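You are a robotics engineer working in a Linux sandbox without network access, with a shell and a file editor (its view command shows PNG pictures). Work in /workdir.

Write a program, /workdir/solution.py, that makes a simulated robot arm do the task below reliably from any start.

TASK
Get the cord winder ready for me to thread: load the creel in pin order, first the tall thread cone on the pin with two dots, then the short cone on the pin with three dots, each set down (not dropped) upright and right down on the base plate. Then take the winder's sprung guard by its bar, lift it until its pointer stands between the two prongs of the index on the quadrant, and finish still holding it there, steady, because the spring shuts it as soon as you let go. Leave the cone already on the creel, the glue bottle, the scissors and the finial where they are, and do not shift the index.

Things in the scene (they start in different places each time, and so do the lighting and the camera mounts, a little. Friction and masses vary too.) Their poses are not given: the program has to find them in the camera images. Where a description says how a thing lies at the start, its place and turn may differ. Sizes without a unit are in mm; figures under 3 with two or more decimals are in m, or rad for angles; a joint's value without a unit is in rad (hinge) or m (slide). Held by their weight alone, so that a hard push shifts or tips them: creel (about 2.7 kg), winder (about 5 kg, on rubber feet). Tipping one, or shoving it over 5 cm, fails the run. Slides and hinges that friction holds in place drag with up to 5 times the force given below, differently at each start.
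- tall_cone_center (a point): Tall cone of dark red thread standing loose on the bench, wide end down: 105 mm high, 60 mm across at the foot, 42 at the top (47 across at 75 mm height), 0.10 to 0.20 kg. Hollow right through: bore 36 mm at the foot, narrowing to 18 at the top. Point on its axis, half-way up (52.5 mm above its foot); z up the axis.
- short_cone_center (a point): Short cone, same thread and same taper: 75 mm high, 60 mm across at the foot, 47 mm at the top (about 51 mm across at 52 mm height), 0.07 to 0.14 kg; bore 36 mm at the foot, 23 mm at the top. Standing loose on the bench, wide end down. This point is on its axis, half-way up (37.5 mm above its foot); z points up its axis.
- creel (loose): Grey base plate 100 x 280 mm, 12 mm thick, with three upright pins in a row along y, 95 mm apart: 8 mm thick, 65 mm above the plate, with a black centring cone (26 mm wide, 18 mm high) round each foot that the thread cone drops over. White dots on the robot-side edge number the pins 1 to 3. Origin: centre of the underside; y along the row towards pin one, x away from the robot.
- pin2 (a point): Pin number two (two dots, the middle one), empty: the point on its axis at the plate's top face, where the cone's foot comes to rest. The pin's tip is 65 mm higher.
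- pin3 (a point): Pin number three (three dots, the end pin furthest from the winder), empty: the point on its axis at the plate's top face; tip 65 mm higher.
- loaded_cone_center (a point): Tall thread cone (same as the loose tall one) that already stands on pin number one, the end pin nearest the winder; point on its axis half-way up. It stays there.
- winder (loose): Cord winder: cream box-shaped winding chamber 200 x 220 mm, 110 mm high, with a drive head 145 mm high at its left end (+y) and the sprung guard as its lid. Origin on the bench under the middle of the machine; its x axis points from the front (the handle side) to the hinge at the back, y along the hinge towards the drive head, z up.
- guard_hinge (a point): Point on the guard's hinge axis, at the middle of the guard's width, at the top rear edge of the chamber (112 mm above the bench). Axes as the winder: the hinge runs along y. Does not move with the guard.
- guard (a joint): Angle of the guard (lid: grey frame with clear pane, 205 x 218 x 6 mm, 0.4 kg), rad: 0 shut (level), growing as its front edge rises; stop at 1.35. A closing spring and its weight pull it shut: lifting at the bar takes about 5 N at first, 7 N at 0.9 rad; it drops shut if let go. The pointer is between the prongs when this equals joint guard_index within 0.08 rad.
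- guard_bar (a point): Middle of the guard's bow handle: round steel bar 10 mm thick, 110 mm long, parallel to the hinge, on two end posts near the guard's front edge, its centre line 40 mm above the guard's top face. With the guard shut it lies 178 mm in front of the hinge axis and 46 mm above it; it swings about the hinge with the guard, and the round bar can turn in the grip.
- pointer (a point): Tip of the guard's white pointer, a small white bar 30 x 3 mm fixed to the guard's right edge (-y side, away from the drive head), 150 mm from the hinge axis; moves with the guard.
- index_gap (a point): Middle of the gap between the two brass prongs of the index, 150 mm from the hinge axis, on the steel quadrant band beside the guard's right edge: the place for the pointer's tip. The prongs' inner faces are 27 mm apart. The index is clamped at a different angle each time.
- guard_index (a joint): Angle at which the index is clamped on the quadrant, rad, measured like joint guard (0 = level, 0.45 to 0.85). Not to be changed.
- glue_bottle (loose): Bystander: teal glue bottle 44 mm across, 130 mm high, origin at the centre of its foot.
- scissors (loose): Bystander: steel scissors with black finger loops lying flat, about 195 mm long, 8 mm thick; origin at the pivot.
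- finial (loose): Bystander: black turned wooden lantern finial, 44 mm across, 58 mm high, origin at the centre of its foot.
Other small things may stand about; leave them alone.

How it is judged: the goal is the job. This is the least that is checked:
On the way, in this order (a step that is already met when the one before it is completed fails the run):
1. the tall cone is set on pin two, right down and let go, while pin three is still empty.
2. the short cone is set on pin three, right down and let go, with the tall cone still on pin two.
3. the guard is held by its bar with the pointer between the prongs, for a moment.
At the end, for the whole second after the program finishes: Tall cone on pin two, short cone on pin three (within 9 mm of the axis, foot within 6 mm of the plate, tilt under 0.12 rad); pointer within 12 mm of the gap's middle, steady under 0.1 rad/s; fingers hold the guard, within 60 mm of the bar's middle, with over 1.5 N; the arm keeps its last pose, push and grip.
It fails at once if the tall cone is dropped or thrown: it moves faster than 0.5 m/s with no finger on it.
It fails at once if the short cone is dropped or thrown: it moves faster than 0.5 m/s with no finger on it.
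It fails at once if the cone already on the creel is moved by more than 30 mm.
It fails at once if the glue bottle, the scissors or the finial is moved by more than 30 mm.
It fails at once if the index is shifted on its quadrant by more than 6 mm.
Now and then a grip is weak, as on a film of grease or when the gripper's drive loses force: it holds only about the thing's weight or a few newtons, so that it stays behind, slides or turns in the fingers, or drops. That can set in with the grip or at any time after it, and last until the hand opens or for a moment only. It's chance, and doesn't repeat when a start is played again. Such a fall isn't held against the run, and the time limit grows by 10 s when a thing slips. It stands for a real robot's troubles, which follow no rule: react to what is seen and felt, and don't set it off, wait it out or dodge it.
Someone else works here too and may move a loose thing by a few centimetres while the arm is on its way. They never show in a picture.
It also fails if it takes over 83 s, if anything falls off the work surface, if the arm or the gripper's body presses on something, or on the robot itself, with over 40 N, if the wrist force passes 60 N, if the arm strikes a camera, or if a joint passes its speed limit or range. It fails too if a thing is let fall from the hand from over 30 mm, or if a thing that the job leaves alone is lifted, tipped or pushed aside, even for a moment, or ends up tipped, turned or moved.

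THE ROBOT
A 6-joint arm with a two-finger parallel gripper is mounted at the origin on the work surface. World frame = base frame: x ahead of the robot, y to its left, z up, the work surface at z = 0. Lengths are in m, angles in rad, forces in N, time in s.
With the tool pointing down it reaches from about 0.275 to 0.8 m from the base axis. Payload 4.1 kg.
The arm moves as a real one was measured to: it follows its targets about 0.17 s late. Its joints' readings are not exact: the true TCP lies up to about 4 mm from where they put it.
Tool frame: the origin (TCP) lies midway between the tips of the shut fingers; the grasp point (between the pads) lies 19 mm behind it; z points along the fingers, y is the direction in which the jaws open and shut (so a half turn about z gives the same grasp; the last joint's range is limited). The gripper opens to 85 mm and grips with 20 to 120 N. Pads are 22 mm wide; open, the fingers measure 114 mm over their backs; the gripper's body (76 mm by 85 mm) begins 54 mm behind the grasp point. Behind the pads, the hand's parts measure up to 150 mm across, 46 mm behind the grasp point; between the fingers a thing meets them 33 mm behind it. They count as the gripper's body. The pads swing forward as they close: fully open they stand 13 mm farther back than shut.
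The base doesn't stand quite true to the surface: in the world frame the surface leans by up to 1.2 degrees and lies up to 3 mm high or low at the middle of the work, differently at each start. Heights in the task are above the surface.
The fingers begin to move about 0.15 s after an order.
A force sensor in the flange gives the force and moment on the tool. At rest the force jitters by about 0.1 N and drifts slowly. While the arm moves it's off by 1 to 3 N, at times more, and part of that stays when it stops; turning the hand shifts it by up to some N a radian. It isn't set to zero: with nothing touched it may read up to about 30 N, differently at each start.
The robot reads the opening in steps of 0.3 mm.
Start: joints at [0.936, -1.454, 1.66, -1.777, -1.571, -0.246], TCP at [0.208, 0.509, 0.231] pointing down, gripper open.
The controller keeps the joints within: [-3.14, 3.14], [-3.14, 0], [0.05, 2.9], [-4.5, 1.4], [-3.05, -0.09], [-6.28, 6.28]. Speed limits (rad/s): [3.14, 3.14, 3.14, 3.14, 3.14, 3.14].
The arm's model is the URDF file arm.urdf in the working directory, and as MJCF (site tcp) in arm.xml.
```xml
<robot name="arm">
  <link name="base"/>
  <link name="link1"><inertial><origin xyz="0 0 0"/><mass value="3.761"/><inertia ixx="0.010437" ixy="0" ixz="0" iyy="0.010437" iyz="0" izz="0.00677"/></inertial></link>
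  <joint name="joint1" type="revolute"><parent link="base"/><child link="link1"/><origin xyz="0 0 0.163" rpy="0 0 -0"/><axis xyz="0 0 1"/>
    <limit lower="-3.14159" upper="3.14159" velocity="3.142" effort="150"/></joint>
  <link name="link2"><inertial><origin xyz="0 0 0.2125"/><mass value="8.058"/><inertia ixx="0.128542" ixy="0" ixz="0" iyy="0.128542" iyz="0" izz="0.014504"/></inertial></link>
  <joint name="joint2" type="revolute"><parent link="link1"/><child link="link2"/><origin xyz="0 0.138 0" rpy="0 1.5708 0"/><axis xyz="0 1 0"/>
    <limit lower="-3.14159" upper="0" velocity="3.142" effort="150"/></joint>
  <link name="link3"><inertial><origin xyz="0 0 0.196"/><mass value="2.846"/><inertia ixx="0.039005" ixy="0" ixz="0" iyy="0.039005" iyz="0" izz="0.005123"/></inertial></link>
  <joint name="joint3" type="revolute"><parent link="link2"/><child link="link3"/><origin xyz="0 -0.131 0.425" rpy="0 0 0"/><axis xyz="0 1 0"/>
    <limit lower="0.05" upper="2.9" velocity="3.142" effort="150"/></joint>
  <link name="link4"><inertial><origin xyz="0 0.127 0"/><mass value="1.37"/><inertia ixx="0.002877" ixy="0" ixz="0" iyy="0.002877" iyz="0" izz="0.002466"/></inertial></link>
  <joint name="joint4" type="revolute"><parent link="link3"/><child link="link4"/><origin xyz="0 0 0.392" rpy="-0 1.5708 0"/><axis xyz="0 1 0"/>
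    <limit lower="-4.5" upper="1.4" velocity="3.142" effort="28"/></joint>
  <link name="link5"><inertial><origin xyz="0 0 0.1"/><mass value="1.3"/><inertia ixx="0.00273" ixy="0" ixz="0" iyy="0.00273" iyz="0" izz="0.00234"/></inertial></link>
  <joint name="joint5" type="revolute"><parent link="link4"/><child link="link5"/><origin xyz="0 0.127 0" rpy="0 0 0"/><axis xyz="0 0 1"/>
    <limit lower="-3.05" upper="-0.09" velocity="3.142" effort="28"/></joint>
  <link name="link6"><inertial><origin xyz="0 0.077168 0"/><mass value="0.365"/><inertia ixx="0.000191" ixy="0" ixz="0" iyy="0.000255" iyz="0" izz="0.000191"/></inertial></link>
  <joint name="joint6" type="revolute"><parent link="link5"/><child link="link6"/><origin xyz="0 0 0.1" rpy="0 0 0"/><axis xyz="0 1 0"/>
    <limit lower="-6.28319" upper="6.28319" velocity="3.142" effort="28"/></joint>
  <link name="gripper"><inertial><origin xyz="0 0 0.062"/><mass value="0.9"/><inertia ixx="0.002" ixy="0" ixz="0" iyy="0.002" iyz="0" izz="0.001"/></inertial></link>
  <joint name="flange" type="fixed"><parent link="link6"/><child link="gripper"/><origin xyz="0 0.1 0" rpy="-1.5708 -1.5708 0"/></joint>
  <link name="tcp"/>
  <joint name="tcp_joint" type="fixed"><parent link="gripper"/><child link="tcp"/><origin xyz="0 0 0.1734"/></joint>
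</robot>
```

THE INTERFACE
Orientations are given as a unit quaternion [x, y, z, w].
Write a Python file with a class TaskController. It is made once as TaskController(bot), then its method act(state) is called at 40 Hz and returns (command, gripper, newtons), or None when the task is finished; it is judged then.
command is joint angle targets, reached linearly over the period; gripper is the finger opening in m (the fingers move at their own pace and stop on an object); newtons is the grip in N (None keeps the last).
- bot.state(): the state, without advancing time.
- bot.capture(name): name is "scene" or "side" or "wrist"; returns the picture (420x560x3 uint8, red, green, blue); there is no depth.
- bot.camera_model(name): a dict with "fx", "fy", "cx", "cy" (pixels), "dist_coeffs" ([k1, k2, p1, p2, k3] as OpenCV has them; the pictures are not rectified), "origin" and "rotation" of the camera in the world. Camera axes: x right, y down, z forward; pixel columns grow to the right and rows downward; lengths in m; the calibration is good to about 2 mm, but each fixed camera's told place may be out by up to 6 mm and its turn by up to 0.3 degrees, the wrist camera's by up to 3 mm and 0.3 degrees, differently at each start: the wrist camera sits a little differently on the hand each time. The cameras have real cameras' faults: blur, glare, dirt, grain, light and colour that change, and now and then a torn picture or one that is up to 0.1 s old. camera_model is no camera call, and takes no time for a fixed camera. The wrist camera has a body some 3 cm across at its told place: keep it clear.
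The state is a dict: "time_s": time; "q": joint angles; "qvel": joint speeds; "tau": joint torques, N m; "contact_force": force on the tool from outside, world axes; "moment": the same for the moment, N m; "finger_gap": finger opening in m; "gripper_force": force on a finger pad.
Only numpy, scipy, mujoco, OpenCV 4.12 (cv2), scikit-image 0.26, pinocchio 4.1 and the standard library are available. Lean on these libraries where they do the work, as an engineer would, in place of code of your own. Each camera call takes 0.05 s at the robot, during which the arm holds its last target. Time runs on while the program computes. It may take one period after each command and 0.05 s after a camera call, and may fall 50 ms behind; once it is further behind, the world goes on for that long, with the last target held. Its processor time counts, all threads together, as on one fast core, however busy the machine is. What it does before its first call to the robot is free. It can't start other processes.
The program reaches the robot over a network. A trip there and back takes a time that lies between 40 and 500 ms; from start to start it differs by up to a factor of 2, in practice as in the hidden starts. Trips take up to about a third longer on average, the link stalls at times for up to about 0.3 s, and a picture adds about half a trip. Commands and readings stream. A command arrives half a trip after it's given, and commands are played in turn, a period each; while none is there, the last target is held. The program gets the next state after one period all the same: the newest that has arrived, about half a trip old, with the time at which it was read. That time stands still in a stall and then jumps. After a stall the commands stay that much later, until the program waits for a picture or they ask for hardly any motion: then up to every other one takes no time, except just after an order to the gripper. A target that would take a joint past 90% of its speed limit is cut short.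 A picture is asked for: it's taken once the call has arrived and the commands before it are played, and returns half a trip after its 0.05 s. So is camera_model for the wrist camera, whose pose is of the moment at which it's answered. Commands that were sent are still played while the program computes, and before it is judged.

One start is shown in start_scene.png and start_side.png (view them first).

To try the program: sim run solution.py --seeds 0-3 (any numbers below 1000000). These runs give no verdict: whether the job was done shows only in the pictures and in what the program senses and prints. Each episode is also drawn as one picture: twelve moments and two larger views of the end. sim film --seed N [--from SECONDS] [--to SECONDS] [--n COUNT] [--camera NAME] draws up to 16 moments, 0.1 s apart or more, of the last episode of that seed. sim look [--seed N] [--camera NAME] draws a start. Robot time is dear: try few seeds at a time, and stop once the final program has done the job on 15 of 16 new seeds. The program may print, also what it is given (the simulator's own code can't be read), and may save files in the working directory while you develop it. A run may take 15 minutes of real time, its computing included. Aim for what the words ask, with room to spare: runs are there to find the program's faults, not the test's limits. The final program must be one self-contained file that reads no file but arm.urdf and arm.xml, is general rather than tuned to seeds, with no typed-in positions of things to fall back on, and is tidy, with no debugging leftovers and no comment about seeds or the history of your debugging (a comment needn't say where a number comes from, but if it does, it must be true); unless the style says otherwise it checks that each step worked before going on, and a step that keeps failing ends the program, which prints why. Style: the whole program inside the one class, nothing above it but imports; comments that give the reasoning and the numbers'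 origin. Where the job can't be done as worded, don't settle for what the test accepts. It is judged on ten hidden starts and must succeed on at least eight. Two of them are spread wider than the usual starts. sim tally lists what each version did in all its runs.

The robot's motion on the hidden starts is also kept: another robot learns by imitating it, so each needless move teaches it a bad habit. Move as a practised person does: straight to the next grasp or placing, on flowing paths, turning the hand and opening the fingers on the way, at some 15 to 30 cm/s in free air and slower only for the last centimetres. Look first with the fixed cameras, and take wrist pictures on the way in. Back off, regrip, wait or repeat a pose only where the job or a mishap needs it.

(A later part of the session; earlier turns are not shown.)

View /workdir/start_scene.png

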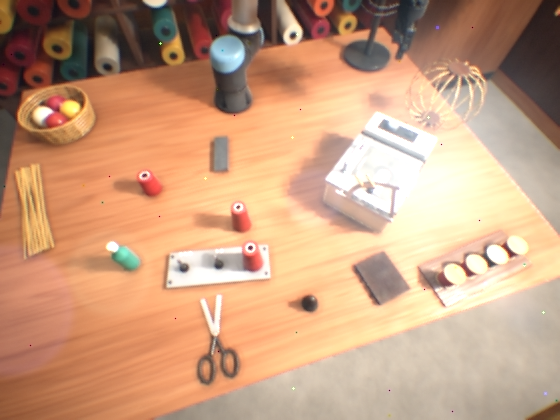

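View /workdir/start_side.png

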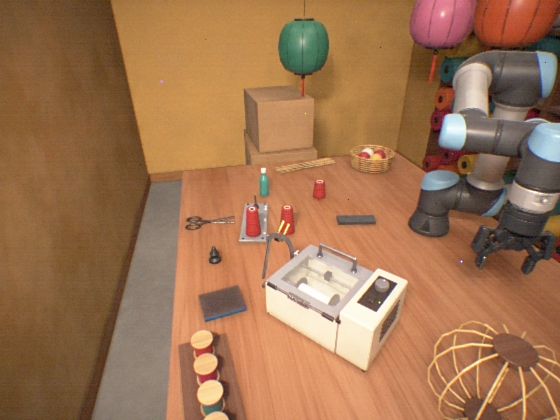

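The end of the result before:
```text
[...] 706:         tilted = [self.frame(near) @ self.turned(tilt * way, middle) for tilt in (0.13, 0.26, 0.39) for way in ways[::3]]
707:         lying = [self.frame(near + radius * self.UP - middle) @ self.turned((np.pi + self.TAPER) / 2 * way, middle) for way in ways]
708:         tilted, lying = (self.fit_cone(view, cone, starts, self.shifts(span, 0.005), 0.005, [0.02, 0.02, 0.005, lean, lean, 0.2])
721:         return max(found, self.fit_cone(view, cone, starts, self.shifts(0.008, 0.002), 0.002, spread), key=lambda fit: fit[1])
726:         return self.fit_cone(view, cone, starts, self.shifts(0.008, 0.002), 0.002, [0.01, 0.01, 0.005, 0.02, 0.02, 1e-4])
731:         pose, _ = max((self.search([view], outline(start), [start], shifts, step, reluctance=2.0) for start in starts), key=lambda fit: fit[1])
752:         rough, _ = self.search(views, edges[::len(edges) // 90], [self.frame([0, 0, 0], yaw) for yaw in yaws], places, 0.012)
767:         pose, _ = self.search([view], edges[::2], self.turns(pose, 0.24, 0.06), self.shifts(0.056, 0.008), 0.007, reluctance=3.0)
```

```bash
cd /workdir && wc -l solution.py && sed -n 1,380p solution.py
```

```bash
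cd /workdir && sed -n 380,720p solution.py
```

```bash
cd /workdir && sed -n '720,$p' solution.py; cat dev/ed.py; awk 'length>120{print FNR}' solution.py
```

```text
1086 solution.py
from types import SimpleNamespace

import cv2
import mujoco
import numpy as np
from scipy.spatial.transform import Rotation


class TaskController:
    """Loads two thread cones on the creel, then holds the winder's guard at its index.

    Things are found by matching their outlines with the pictures: roughly with the fixed
    cameras, then finely with one wrist picture on the way in. The job is a generator that
    yields one command a period. A thing's pose is a 4x4 matrix; the hand's is the vector
    (x, y, z, heading of the wrist camera's side, lean about the jaws' direction).
    An outline's score runs up to 1: a true match gives about 0.8, or 0.5 in glare or grain.
    Things' sizes come from the task's text unless they are marked as measured.
    """

    PERIOD = 0.025
    UP = np.array([0.0, 0.0, 1.0])
    TRIES = 6

    # Speeds in m/s. Orders take effect some 0.3 s after the reading that caused them, and contacts
    # are about 10 N a millimetre stiff (both measured), so a touch at the creeping speed stays near 15 N.
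    FREE, NEAR, SWING, CREEP = 0.28, 0.15, 0.10, 0.005
    TURN_RADIUS = 0.16      # a radian of turn counts as this much path: under 1.8 rad/s
    GRIP = 30.0             # ample for a 2 N cone and for the guard's 7 N
    TIGHT = 60.0            # for a cone that has begun to slide
    BUMP = 20.0             # well above the force sensor's error in motion

    # Cones: height, radii of the top and of its bore, and the height at which the pads' middle
    # goes, which leaves about 10 mm between the cone's top and the palm.
    TALL = SimpleNamespace(name="tall cone", height=0.105, top=0.021, bore=0.009, hold=0.080, pin=2)
    SHORT = SimpleNamespace(name="short cone", height=0.075, top=0.0235, bore=0.0115, hold=0.050, pin=3)
    FOOT = 0.030
    TAPER = 0.018 / 0.105   # loss of diameter per height
    CONE_OPENING = 0.078    # 12 mm to spare on each side at the fingertips
    PADS = 0.019            # from the TCP back to the middle of the pads
    PLATE, PIN_TIP, PIN_PITCH = 0.012, 0.077, 0.095

    # The winder's frame here lies on the bench under the middle of the chamber.
    HINGE = np.array([0.100, 0.0, 0.112])
    BAR = np.array([-0.078, 0.0, 0.158])
    BAR_BEARING = np.arctan2(0.046, 0.178)      # of the bar from the hinge, with the guard shut
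    BAR_OPENING = 0.045
    OVER_WINDER = 0.285     # the quadrant and its index reach 0.25 (measured)

    # What an edge looks like: weights on the step, from outside to inside, in the pictures'
    # three channels (brightness, redness, warmth). ANY accepts every kind of step.
    ANY, DARK, LIGHT = (0, 0, 0), (-1, 0, 0), (1, 0, 0)
    RED, CORE, GREY, BRASS, PANE = (0, 1, 0), (0.5, -0.7, 0), (0, 0, -1), (0, 0, 1), (0, 0, 2)

    def __init__(self, bot):
        cv2.setNumThreads(1)
        self.model = mujoco.MjModel.from_xml_path("arm.xml")
        self.data = mujoco.MjData(self.model)
        self.creel_edges = self.creel_outline()
        self.winder_edges = np.vstack([self.guard_outline(), self.body_outline()])
        self.index_edges = self.index_outline()
        self.bot = bot
        self.lenses = {}
        self.cones = {}         # last known poses, by name
        self.unseen = 0         # vain looks in a row; each shifts the next viewpoint, away from any glare
        self.missing = False    # the cone in turn is not at its last known pose
        self.dropped = None     # name of the cone that last slipped out of the fingers
        self.grip = None        # set while a cone is held
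        self.offsets = []       # how far off the jaws' middle each held cone seemed
        self.index = None       # the index's angle, once read
        self.opening, self.squeeze = self.CONE_OPENING, self.GRIP
        self.steps = self.job()

    def act(self, state):
        self.state = state
        try:
            return next(self.steps, None)
        except RuntimeError as reason:
            print(f"Stopped: {reason}")
            return None

    # ------------------------------------------------------------------ the job

    def job(self):
        self.q = np.array(self.state["q"])
        tool = self.forward(self.q)
        self.hand = np.r_[tool[:3, 3], self.heading(tool), 0.0]
        # The wrist camera's place on the hand is asked for once, at rest; from then on its
        # pose follows from the joint readings without a trip over the network.
        self.wrist_model = self.bot.camera_model("wrist")
        self.mount = np.linalg.inv(tool) @ self.camera_pose(self.wrist_model)
        self.survey()
        for cone in (self.TALL, self.SHORT):
            yield from self.persist(f"load the {cone.name}", self.load, cone)
        yield from self.persist("hold the guard at the index", self.open_guard)
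        print("Both cones are on their pins and the guard is held at the index.")

    def persist(self, what, attempt, *args):
        """Repeats an attempt, which returns None for success or else what went wrong."""
        for _ in range(self.TRIES):
            trouble = yield from attempt(*args)
            if trouble is None:
                return
            print(f"{self.state['time_s']:.1f} s: {trouble}")
        raise RuntimeError(f"could not {what} in {self.TRIES} tries: {trouble}")

    def load(self, cone):
        """One try at taking a cone from wherever it is to its pin."""
        if self.grip is None:
            trouble = (yield from self.seek(cone)) or (yield from self.pick(cone))
            if trouble or self.grip is None:
                return trouble
        trouble = (yield from self.carry(cone)) or (yield from self.place(cone))
        if self.grip is not None and self.slipped_out(cone):
            self.dropped = cone.name
            # Unless it simply stayed behind, it may be anywhere near.
            self.missing = np.linalg.norm(self.tcp()[:2] - self.cones[cone.name][:2, 3]) > 0.04
            yield from self.let_go(self.CONE_OPENING)
        return trouble

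    def other(self, cone):
        return self.SHORT if cone is self.TALL else self.TALL

    @staticmethod
    def is_lying(pose):
        return pose[2, 2] < 0.7

    def on_pin(self, cone):
        """Whether the cone was last seen upright round its pin and down on the plate.

        The bore has 5 mm of play, and a seated cone seems up to 4 mm high (measured).
        """
        pose = self.cones[cone.name]
        off = pose[:3, 3] - self.apply(self.creel, self.pin(cone.pin))
        return np.hypot(*off[:2]) < 0.007 and off[2] < 0.007 and pose[2, 2] > np.cos(0.1)

    def seek(self, cone):
        """If the cone has gone missing, looks for it from higher up and with the scene camera."""
        if not self.missing:
            return None
        self.opening = self.CONE_OPENING
        spot = self.hand[:2] + (self.cones[cone.name][:2, 3] - self.hand[:2]) * min(0.5 * self.unseen, 1)
        trouble = yield from self.travel(np.r_[spot, self.OVER_WINDER + 0.03 * self.unseen, self.hand[3], 0])
        if trouble:
            return trouble
        other, loaded = self.other(cone), self.apply(self.creel, self.pin(1))
        for camera in ("wrist", "scene"):
            view = (yield from self.glance()) if camera == "wrist" else self.look(camera)
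            for peak in self.red_peaks(view, 4):
                pose, score = self.find_cone_anyhow(view, cone, peak, 0.04)
                _, rival = self.find_cone(view, other, peak, 0.04)
                if score < max(0.55, rival) or np.linalg.norm(pose[:3, 3] - loaded) < 0.03:
                    continue
                if not self.is_lying(pose) and np.linalg.norm(pose[:3, 3] - self.cones[other.name][:3, 3]) < 0.03:
                    self.cones[other.name] = self.cones[cone.name]      # each was taken for the other
                self.cones[cone.name], self.missing, self.unseen = pose, False, 0
                return None
        self.unseen += 1
        return f"the {cone.name} is nowhere to be seen"

    def pick(self, cone):
        """Grips the cone from above, unless it turns out to be on its pin already, or to have fallen over."""
        known, other = self.cones[cone.name], self.other(cone)
        if not self.is_lying(known):
            foot = known[:3, 3]
            heading = self.free_heading(cone, foot, self.heading(self.creel) - np.pi / 2)
        else:
            foot = self.apply(known, cone.height / 2 * self.UP) - self.FOOT * self.UP
            heading = self.wrapped(np.arctan2(known[1, 2], known[0, 2]))
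        # The picture is taken as late as is safe, in case the cone was moved meanwhile.
        self.opening = self.CONE_OPENING
        trouble = yield from self.travel(np.r_[foot + (cone.height + 0.045) * self.UP, heading, 0])
        if trouble:
            return trouble
        view = yield from self.glance()
        # A close neighbour decides how the hand may be turned, and must not be taken for this cone.
        if np.linalg.norm(self.cones[other.name][:3, 3] - foot) < 0.15:
            pose, score = self.find_cone(view, other, self.cones[other.name][:3, 3], 0.024)
            if score > 0.5:
                self.cones[other.name] = pose
                self.hide(view, self.cone_hull(other, pose))
        pose, score = self.find_cone_anyhow(view, cone, foot, 0.06)
        rival = self.find_cone(view, other, pose[:3, 3], 0.02)[1]
        if score < max(0.45, rival - 0.08):
            self.missing = True
            return f"the {cone.name} is not where it was"
        self.cones[cone.name] = pose
        if self.is_lying(pose):
            return (yield from self.stand_up(cone)) or f"the {cone.name} had fallen over and was stood up again"
        # A cone that slipped over its pin may have seated itself.
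        if np.linalg.norm(pose[:2, 3] - self.apply(self.creel, self.pin(cone.pin))[:2]) < 0.03:
            self.hide(view, self.cone_hull(cone, pose))
            self.update_creel(view)
            if self.on_pin(cone):
                return None
        hang = cone.hold - self.PADS - 0.002        # half open, the pads stand back a little
        middle = self.apply(pose, cone.hold * self.UP)
        heading = self.free_heading(cone, middle - cone.hold * self.UP, heading)
        over = np.r_[middle + (cone.height - cone.hold + 0.025) * self.UP, heading, 0]
        grasp = np.r_[middle + (hang - cone.hold) * self.UP, heading, 0]
        return (yield from self.take(cone, over, grasp, hang))

    def take(self, cone, over, grasp, hang):
        """Goes down by way of one pose to another and shuts the fingers on the cone."""
        trouble = yield from self.move([(over, self.NEAR), (grasp, self.NEAR)], self.bump_watch())
        if trouble:
            return trouble
        zero, opening = self.force(), self.opening
        yield from self.close()
        if not 2 * cone.top < self.state["finger_gap"] < 2 * self.FOOT + 0.004:
            yield from self.let_go(opening)
            return f"the fingers missed the {cone.name}"
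        if self.grip_is_weak():
            yield from self.let_go(opening)
            return f"the grip on the {cone.name} is weak"
        # hang is how far the cone reaches below the TCP. The gap is noted less two steps of its
        # reading, so that only a real slide takes it lower.
        self.grip = SimpleNamespace(hang=hang, gap=self.state["finger_gap"] - 0.0006, zero=zero)
        return None

    def stand_up(self, cone):
        """Grips a fallen cone across its middle, turns it upright with the hand and stands it on free bench."""
        pose = self.cones[cone.name]
        lean = -0.26        # leaning 15 degrees now spares the hand lying quite level later
        heading = self.wrapped(np.arctan2(pose[1, 2], pose[0, 2]))
        turn, posts, bench = self.orientation(heading, lean), self.obstacles(cone), pose[2, 3] - self.FOOT
        # Held under 45 mm from its foot, the cone could not be stood with the hand's body well clear of the bench.
        options = []
        for hold in np.arange(0.045, cone.height - 0.015, 0.005):
            # The fingertips reach just past the cone's axis, so that the palm stays clear of its side.
            grasp = np.r_[self.apply(pose, hold * self.UP) + 0.011 * turn[:, 2], heading, lean]
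            opening = 2 * self.FOOT - self.TAPER * hold + 0.018
            room = min(self.room(posts, grasp, opening), 0.012)
            options.append((room, -abs(hold - 0.6 * cone.height), hold, opening, grasp))
        room, _, hold, self.opening, grasp = max(options, key=lambda option: option[:2])
        if room < 0.002:
            raise RuntimeError(f"the {cone.name} has fallen where the fingers have no room to grip it")
        trouble = yield from self.take(cone, np.r_[grasp[:3] + 0.1 * self.UP, heading, lean], grasp, hold)
        if trouble:
            return trouble
        axis, foot = turn.T @ pose[:3, 2], turn.T @ (pose[:3, 3] - grasp[:3])
        lean = np.arctan2(axis[0], -axis[2])
        spot, heading = self.free_lane(cone, lean)
        turn = self.orientation(heading, lean)
        seat = np.r_[np.r_[spot, bench] - turn @ foot, heading, lean]
        # At 0.25 m the cone swings clear of all but the quadrant.
        legs = [(np.r_[grasp[:2], 0.25, grasp[3:]], self.FREE), (np.r_[seat[:2], 0.25, seat[3:]], self.NEAR),
                (np.r_[seat[:2], seat[2] + 0.04, seat[3:]], self.NEAR)]
        report = yield from self.move(legs, lambda: self.mind_grip(cone))
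        if report is None:
            yield from self.catch_up(lambda: self.mind_grip(cone))
            seat[2] += self.grip.hang - hold
            report = yield from self.lower(cone, seat, self.force(), doubt=0.008)
        yield from self.let_go(self.CONE_OPENING)
        self.cones[cone.name], self.missing = self.frame(np.r_[spot, bench]), report is not None
        back = self.hand[:3] - 0.05 * turn[:, 2]
        yield from self.move([(np.r_[back, self.hand[3:]], self.NEAR), (np.r_[back[:2], 0.2, self.hand[3:]], self.FREE),
                              (np.r_[spot, 0.2, self.hand[3], 0], self.FREE)])
        return report

    def grip_is_weak(self):
        return self.state["gripper_force"] < 0.3 * self.GRIP

    def slipped_out(self, cone):
        return self.state["finger_gap"] < 2 * cone.top - 0.005

    def mind_grip(self, cone):
        """Reports a lost cone. If it only slides, the taper tells how far, and the hand rises as much."""
        if self.slipped_out(cone):
            return f"the {cone.name} slipped out of the fingers"
        slide = np.clip((self.grip.gap - max(self.state["finger_gap"], 2 * cone.top)) / self.TAPER, 0, 0.1 * self.PERIOD)
        self.grip.gap -= slide * self.TAPER
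        self.grip.hang += slide
        self.hand[2] += slide
        return None

    def carry(self, cone):
        """Takes the held cone to 22 mm over its pin's tip, which covers the bench's unknown lean."""
        pin = self.apply(self.creel, self.pin(cone.pin))
        heading = self.free_heading(cone, pin, self.heading(self.creel) - np.pi / 2)
        hover = np.r_[pin + (self.PIN_TIP - self.PLATE + 0.022 + self.grip.hang) * self.UP, heading, 0]
        hover[:3] += self.unseen * np.array([-0.015 * np.cos(heading), -0.015 * np.sin(heading), 0.025])
        bumped, start = self.bump_watch(self.grip.zero), self.hand.copy()
        foot, hang = self.cones[cone.name][:3, 3], self.grip.hang
        weak = f"the grip on the {cone.name} is weak"

        def watch():
            report = self.mind_grip(cone) or bumped()
            if np.linalg.norm(self.tcp()[:2] - foot[:2]) < 0.01:
                # A grip that fails while the cone is still over its place is best renewed there.
                return report or (weak if self.grip_is_weak() else None)
            if self.grip.hang > hang + 0.002:
                self.squeeze = self.TIGHT
            return report

        trouble = yield from self.travel(hover, cone, watch)
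        if trouble == weak:
            yield from self.catch_up(lambda: self.mind_grip(cone))
            start[2] = foot[2] + self.grip.hang
            yield from self.lower(cone, start, self.grip.zero, doubt=0.003)
            yield from self.let_go(self.CONE_OPENING)
        return trouble

    def lower(self, cone, seat, zero, doubt=0.0):
        """Lowers the held cone until it is felt to stand, as it should with the hand at seat, give or take doubt."""
        hang = self.grip.hang

        def feel():
            push = self.force() - zero
            self.give(push * [1, 1, 0], 4.0)
            high = self.tcp()[2] - seat[2] - (self.grip.hang - hang) > 0.008 + doubt
            if push[2] > (10.0 if high else 4.0):
                self.hand[2] = self.tcp()[2]
                return f"the {cone.name} caught on something" if high else "down"
            return self.mind_grip(cone)

        # The hand is lined up while the cone's foot is still a centimetre over a pin's tip.
        legs = [(0.078, self.NEAR), (0.016 + doubt, self.NEAR), (0.003 + doubt, 0.04), (-0.012 - doubt, self.CREEP)]
        report = yield from self.move([(np.r_[seat[:2], min(seat[2] + above, self.hand[2]), seat[3:]], speed)
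                                       for above, speed in legs], feel)
        # If the way runs out unfelt, a weak grip has let the fingers slide down the standing cone.
        return None if report == "down" else report

    def place(self, cone):
        """Lowers the held cone over its pin until the plate is felt, lets go, and sees that it stands."""
        # Cone and creel are measured in one picture, so the camera's and the arm's errors cancel.
        view = yield from self.glance(lambda: self.mind_grip(cone))
        tool = self.forward(self.state["q"])
        pose, score = self.find_held(view, cone, tool)
        held = np.linalg.inv(tool) @ pose
        trouble = self.mind_grip(cone)
        if trouble or score < 0.4:
            return trouble or f"the {cone.name} is not to be seen in the fingers"
        self.hide(view, self.cone_hull(cone, pose))
        if not self.update_creel(view):
            self.unseen += 1
            return "the creel is not to be seen"
        self.unseen = 0
        self.offsets.append(self.apply(held, cone.hold * self.UP)[1])

        # A cone that has turned in the fingers is stood upright by leaning the hand.
        turned = np.arctan2(held[0, 2], -held[2, 2])
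        lean = turned if abs(turned) > 0.06 else 0.0
        pin = self.apply(self.creel, self.pin(cone.pin))
        seat = np.r_[pin - self.orientation(self.hand[3], lean) @ held[:3, 3], self.hand[3], lean]
        # Of the two heights, the one seen now and the one known from the grasp, the higher is the safer.
        seat[2] = max(seat[2], pin[2] + self.grip.hang)
        trouble = yield from self.lower(cone, seat, self.force())
        if trouble:
            return trouble
        yield from self.let_go(self.CONE_OPENING)
        view = self.look("wrist")
        self.cones[cone.name], score = self.find_seated(view, cone, pin)
        return None if score > 0.3 and self.on_pin(cone) else f"the {cone.name} does not seem to be right down on its pin"

    def open_guard(self):
        """One try at gripping the guard's bar and lifting it to the index."""
        if self.index is None:
            trouble = yield from self.read_winder()
            if trouble:
                return trouble
        self.opening = self.BAR_OPENING
        trouble = yield from self.move([(self.at_bar(0, 0.07), self.FREE), (self.at_bar(0), self.NEAR)], self.bump_watch())
        if trouble:
            self.index = None
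            return trouble
        zero = self.force()
        yield from self.close()
        gap = self.state["finger_gap"]
        if not 0.006 < gap < 0.014:
            self.index = None
            yield from self.let_go(self.BAR_OPENING)
            return "the fingers missed the bar"
        if self.grip_is_weak():
            yield from self.let_go(self.BAR_OPENING)
            return "the grip on the bar is weak"
        trouble = yield from self.swing(0, self.index, zero)
        # An error of more than a third of the index's tolerance is made good.
        if not trouble and abs(self.guard_angle() - self.index) > 0.027:
            trouble = yield from self.swing(self.guard_angle(), self.index, zero)
        if not trouble:
```

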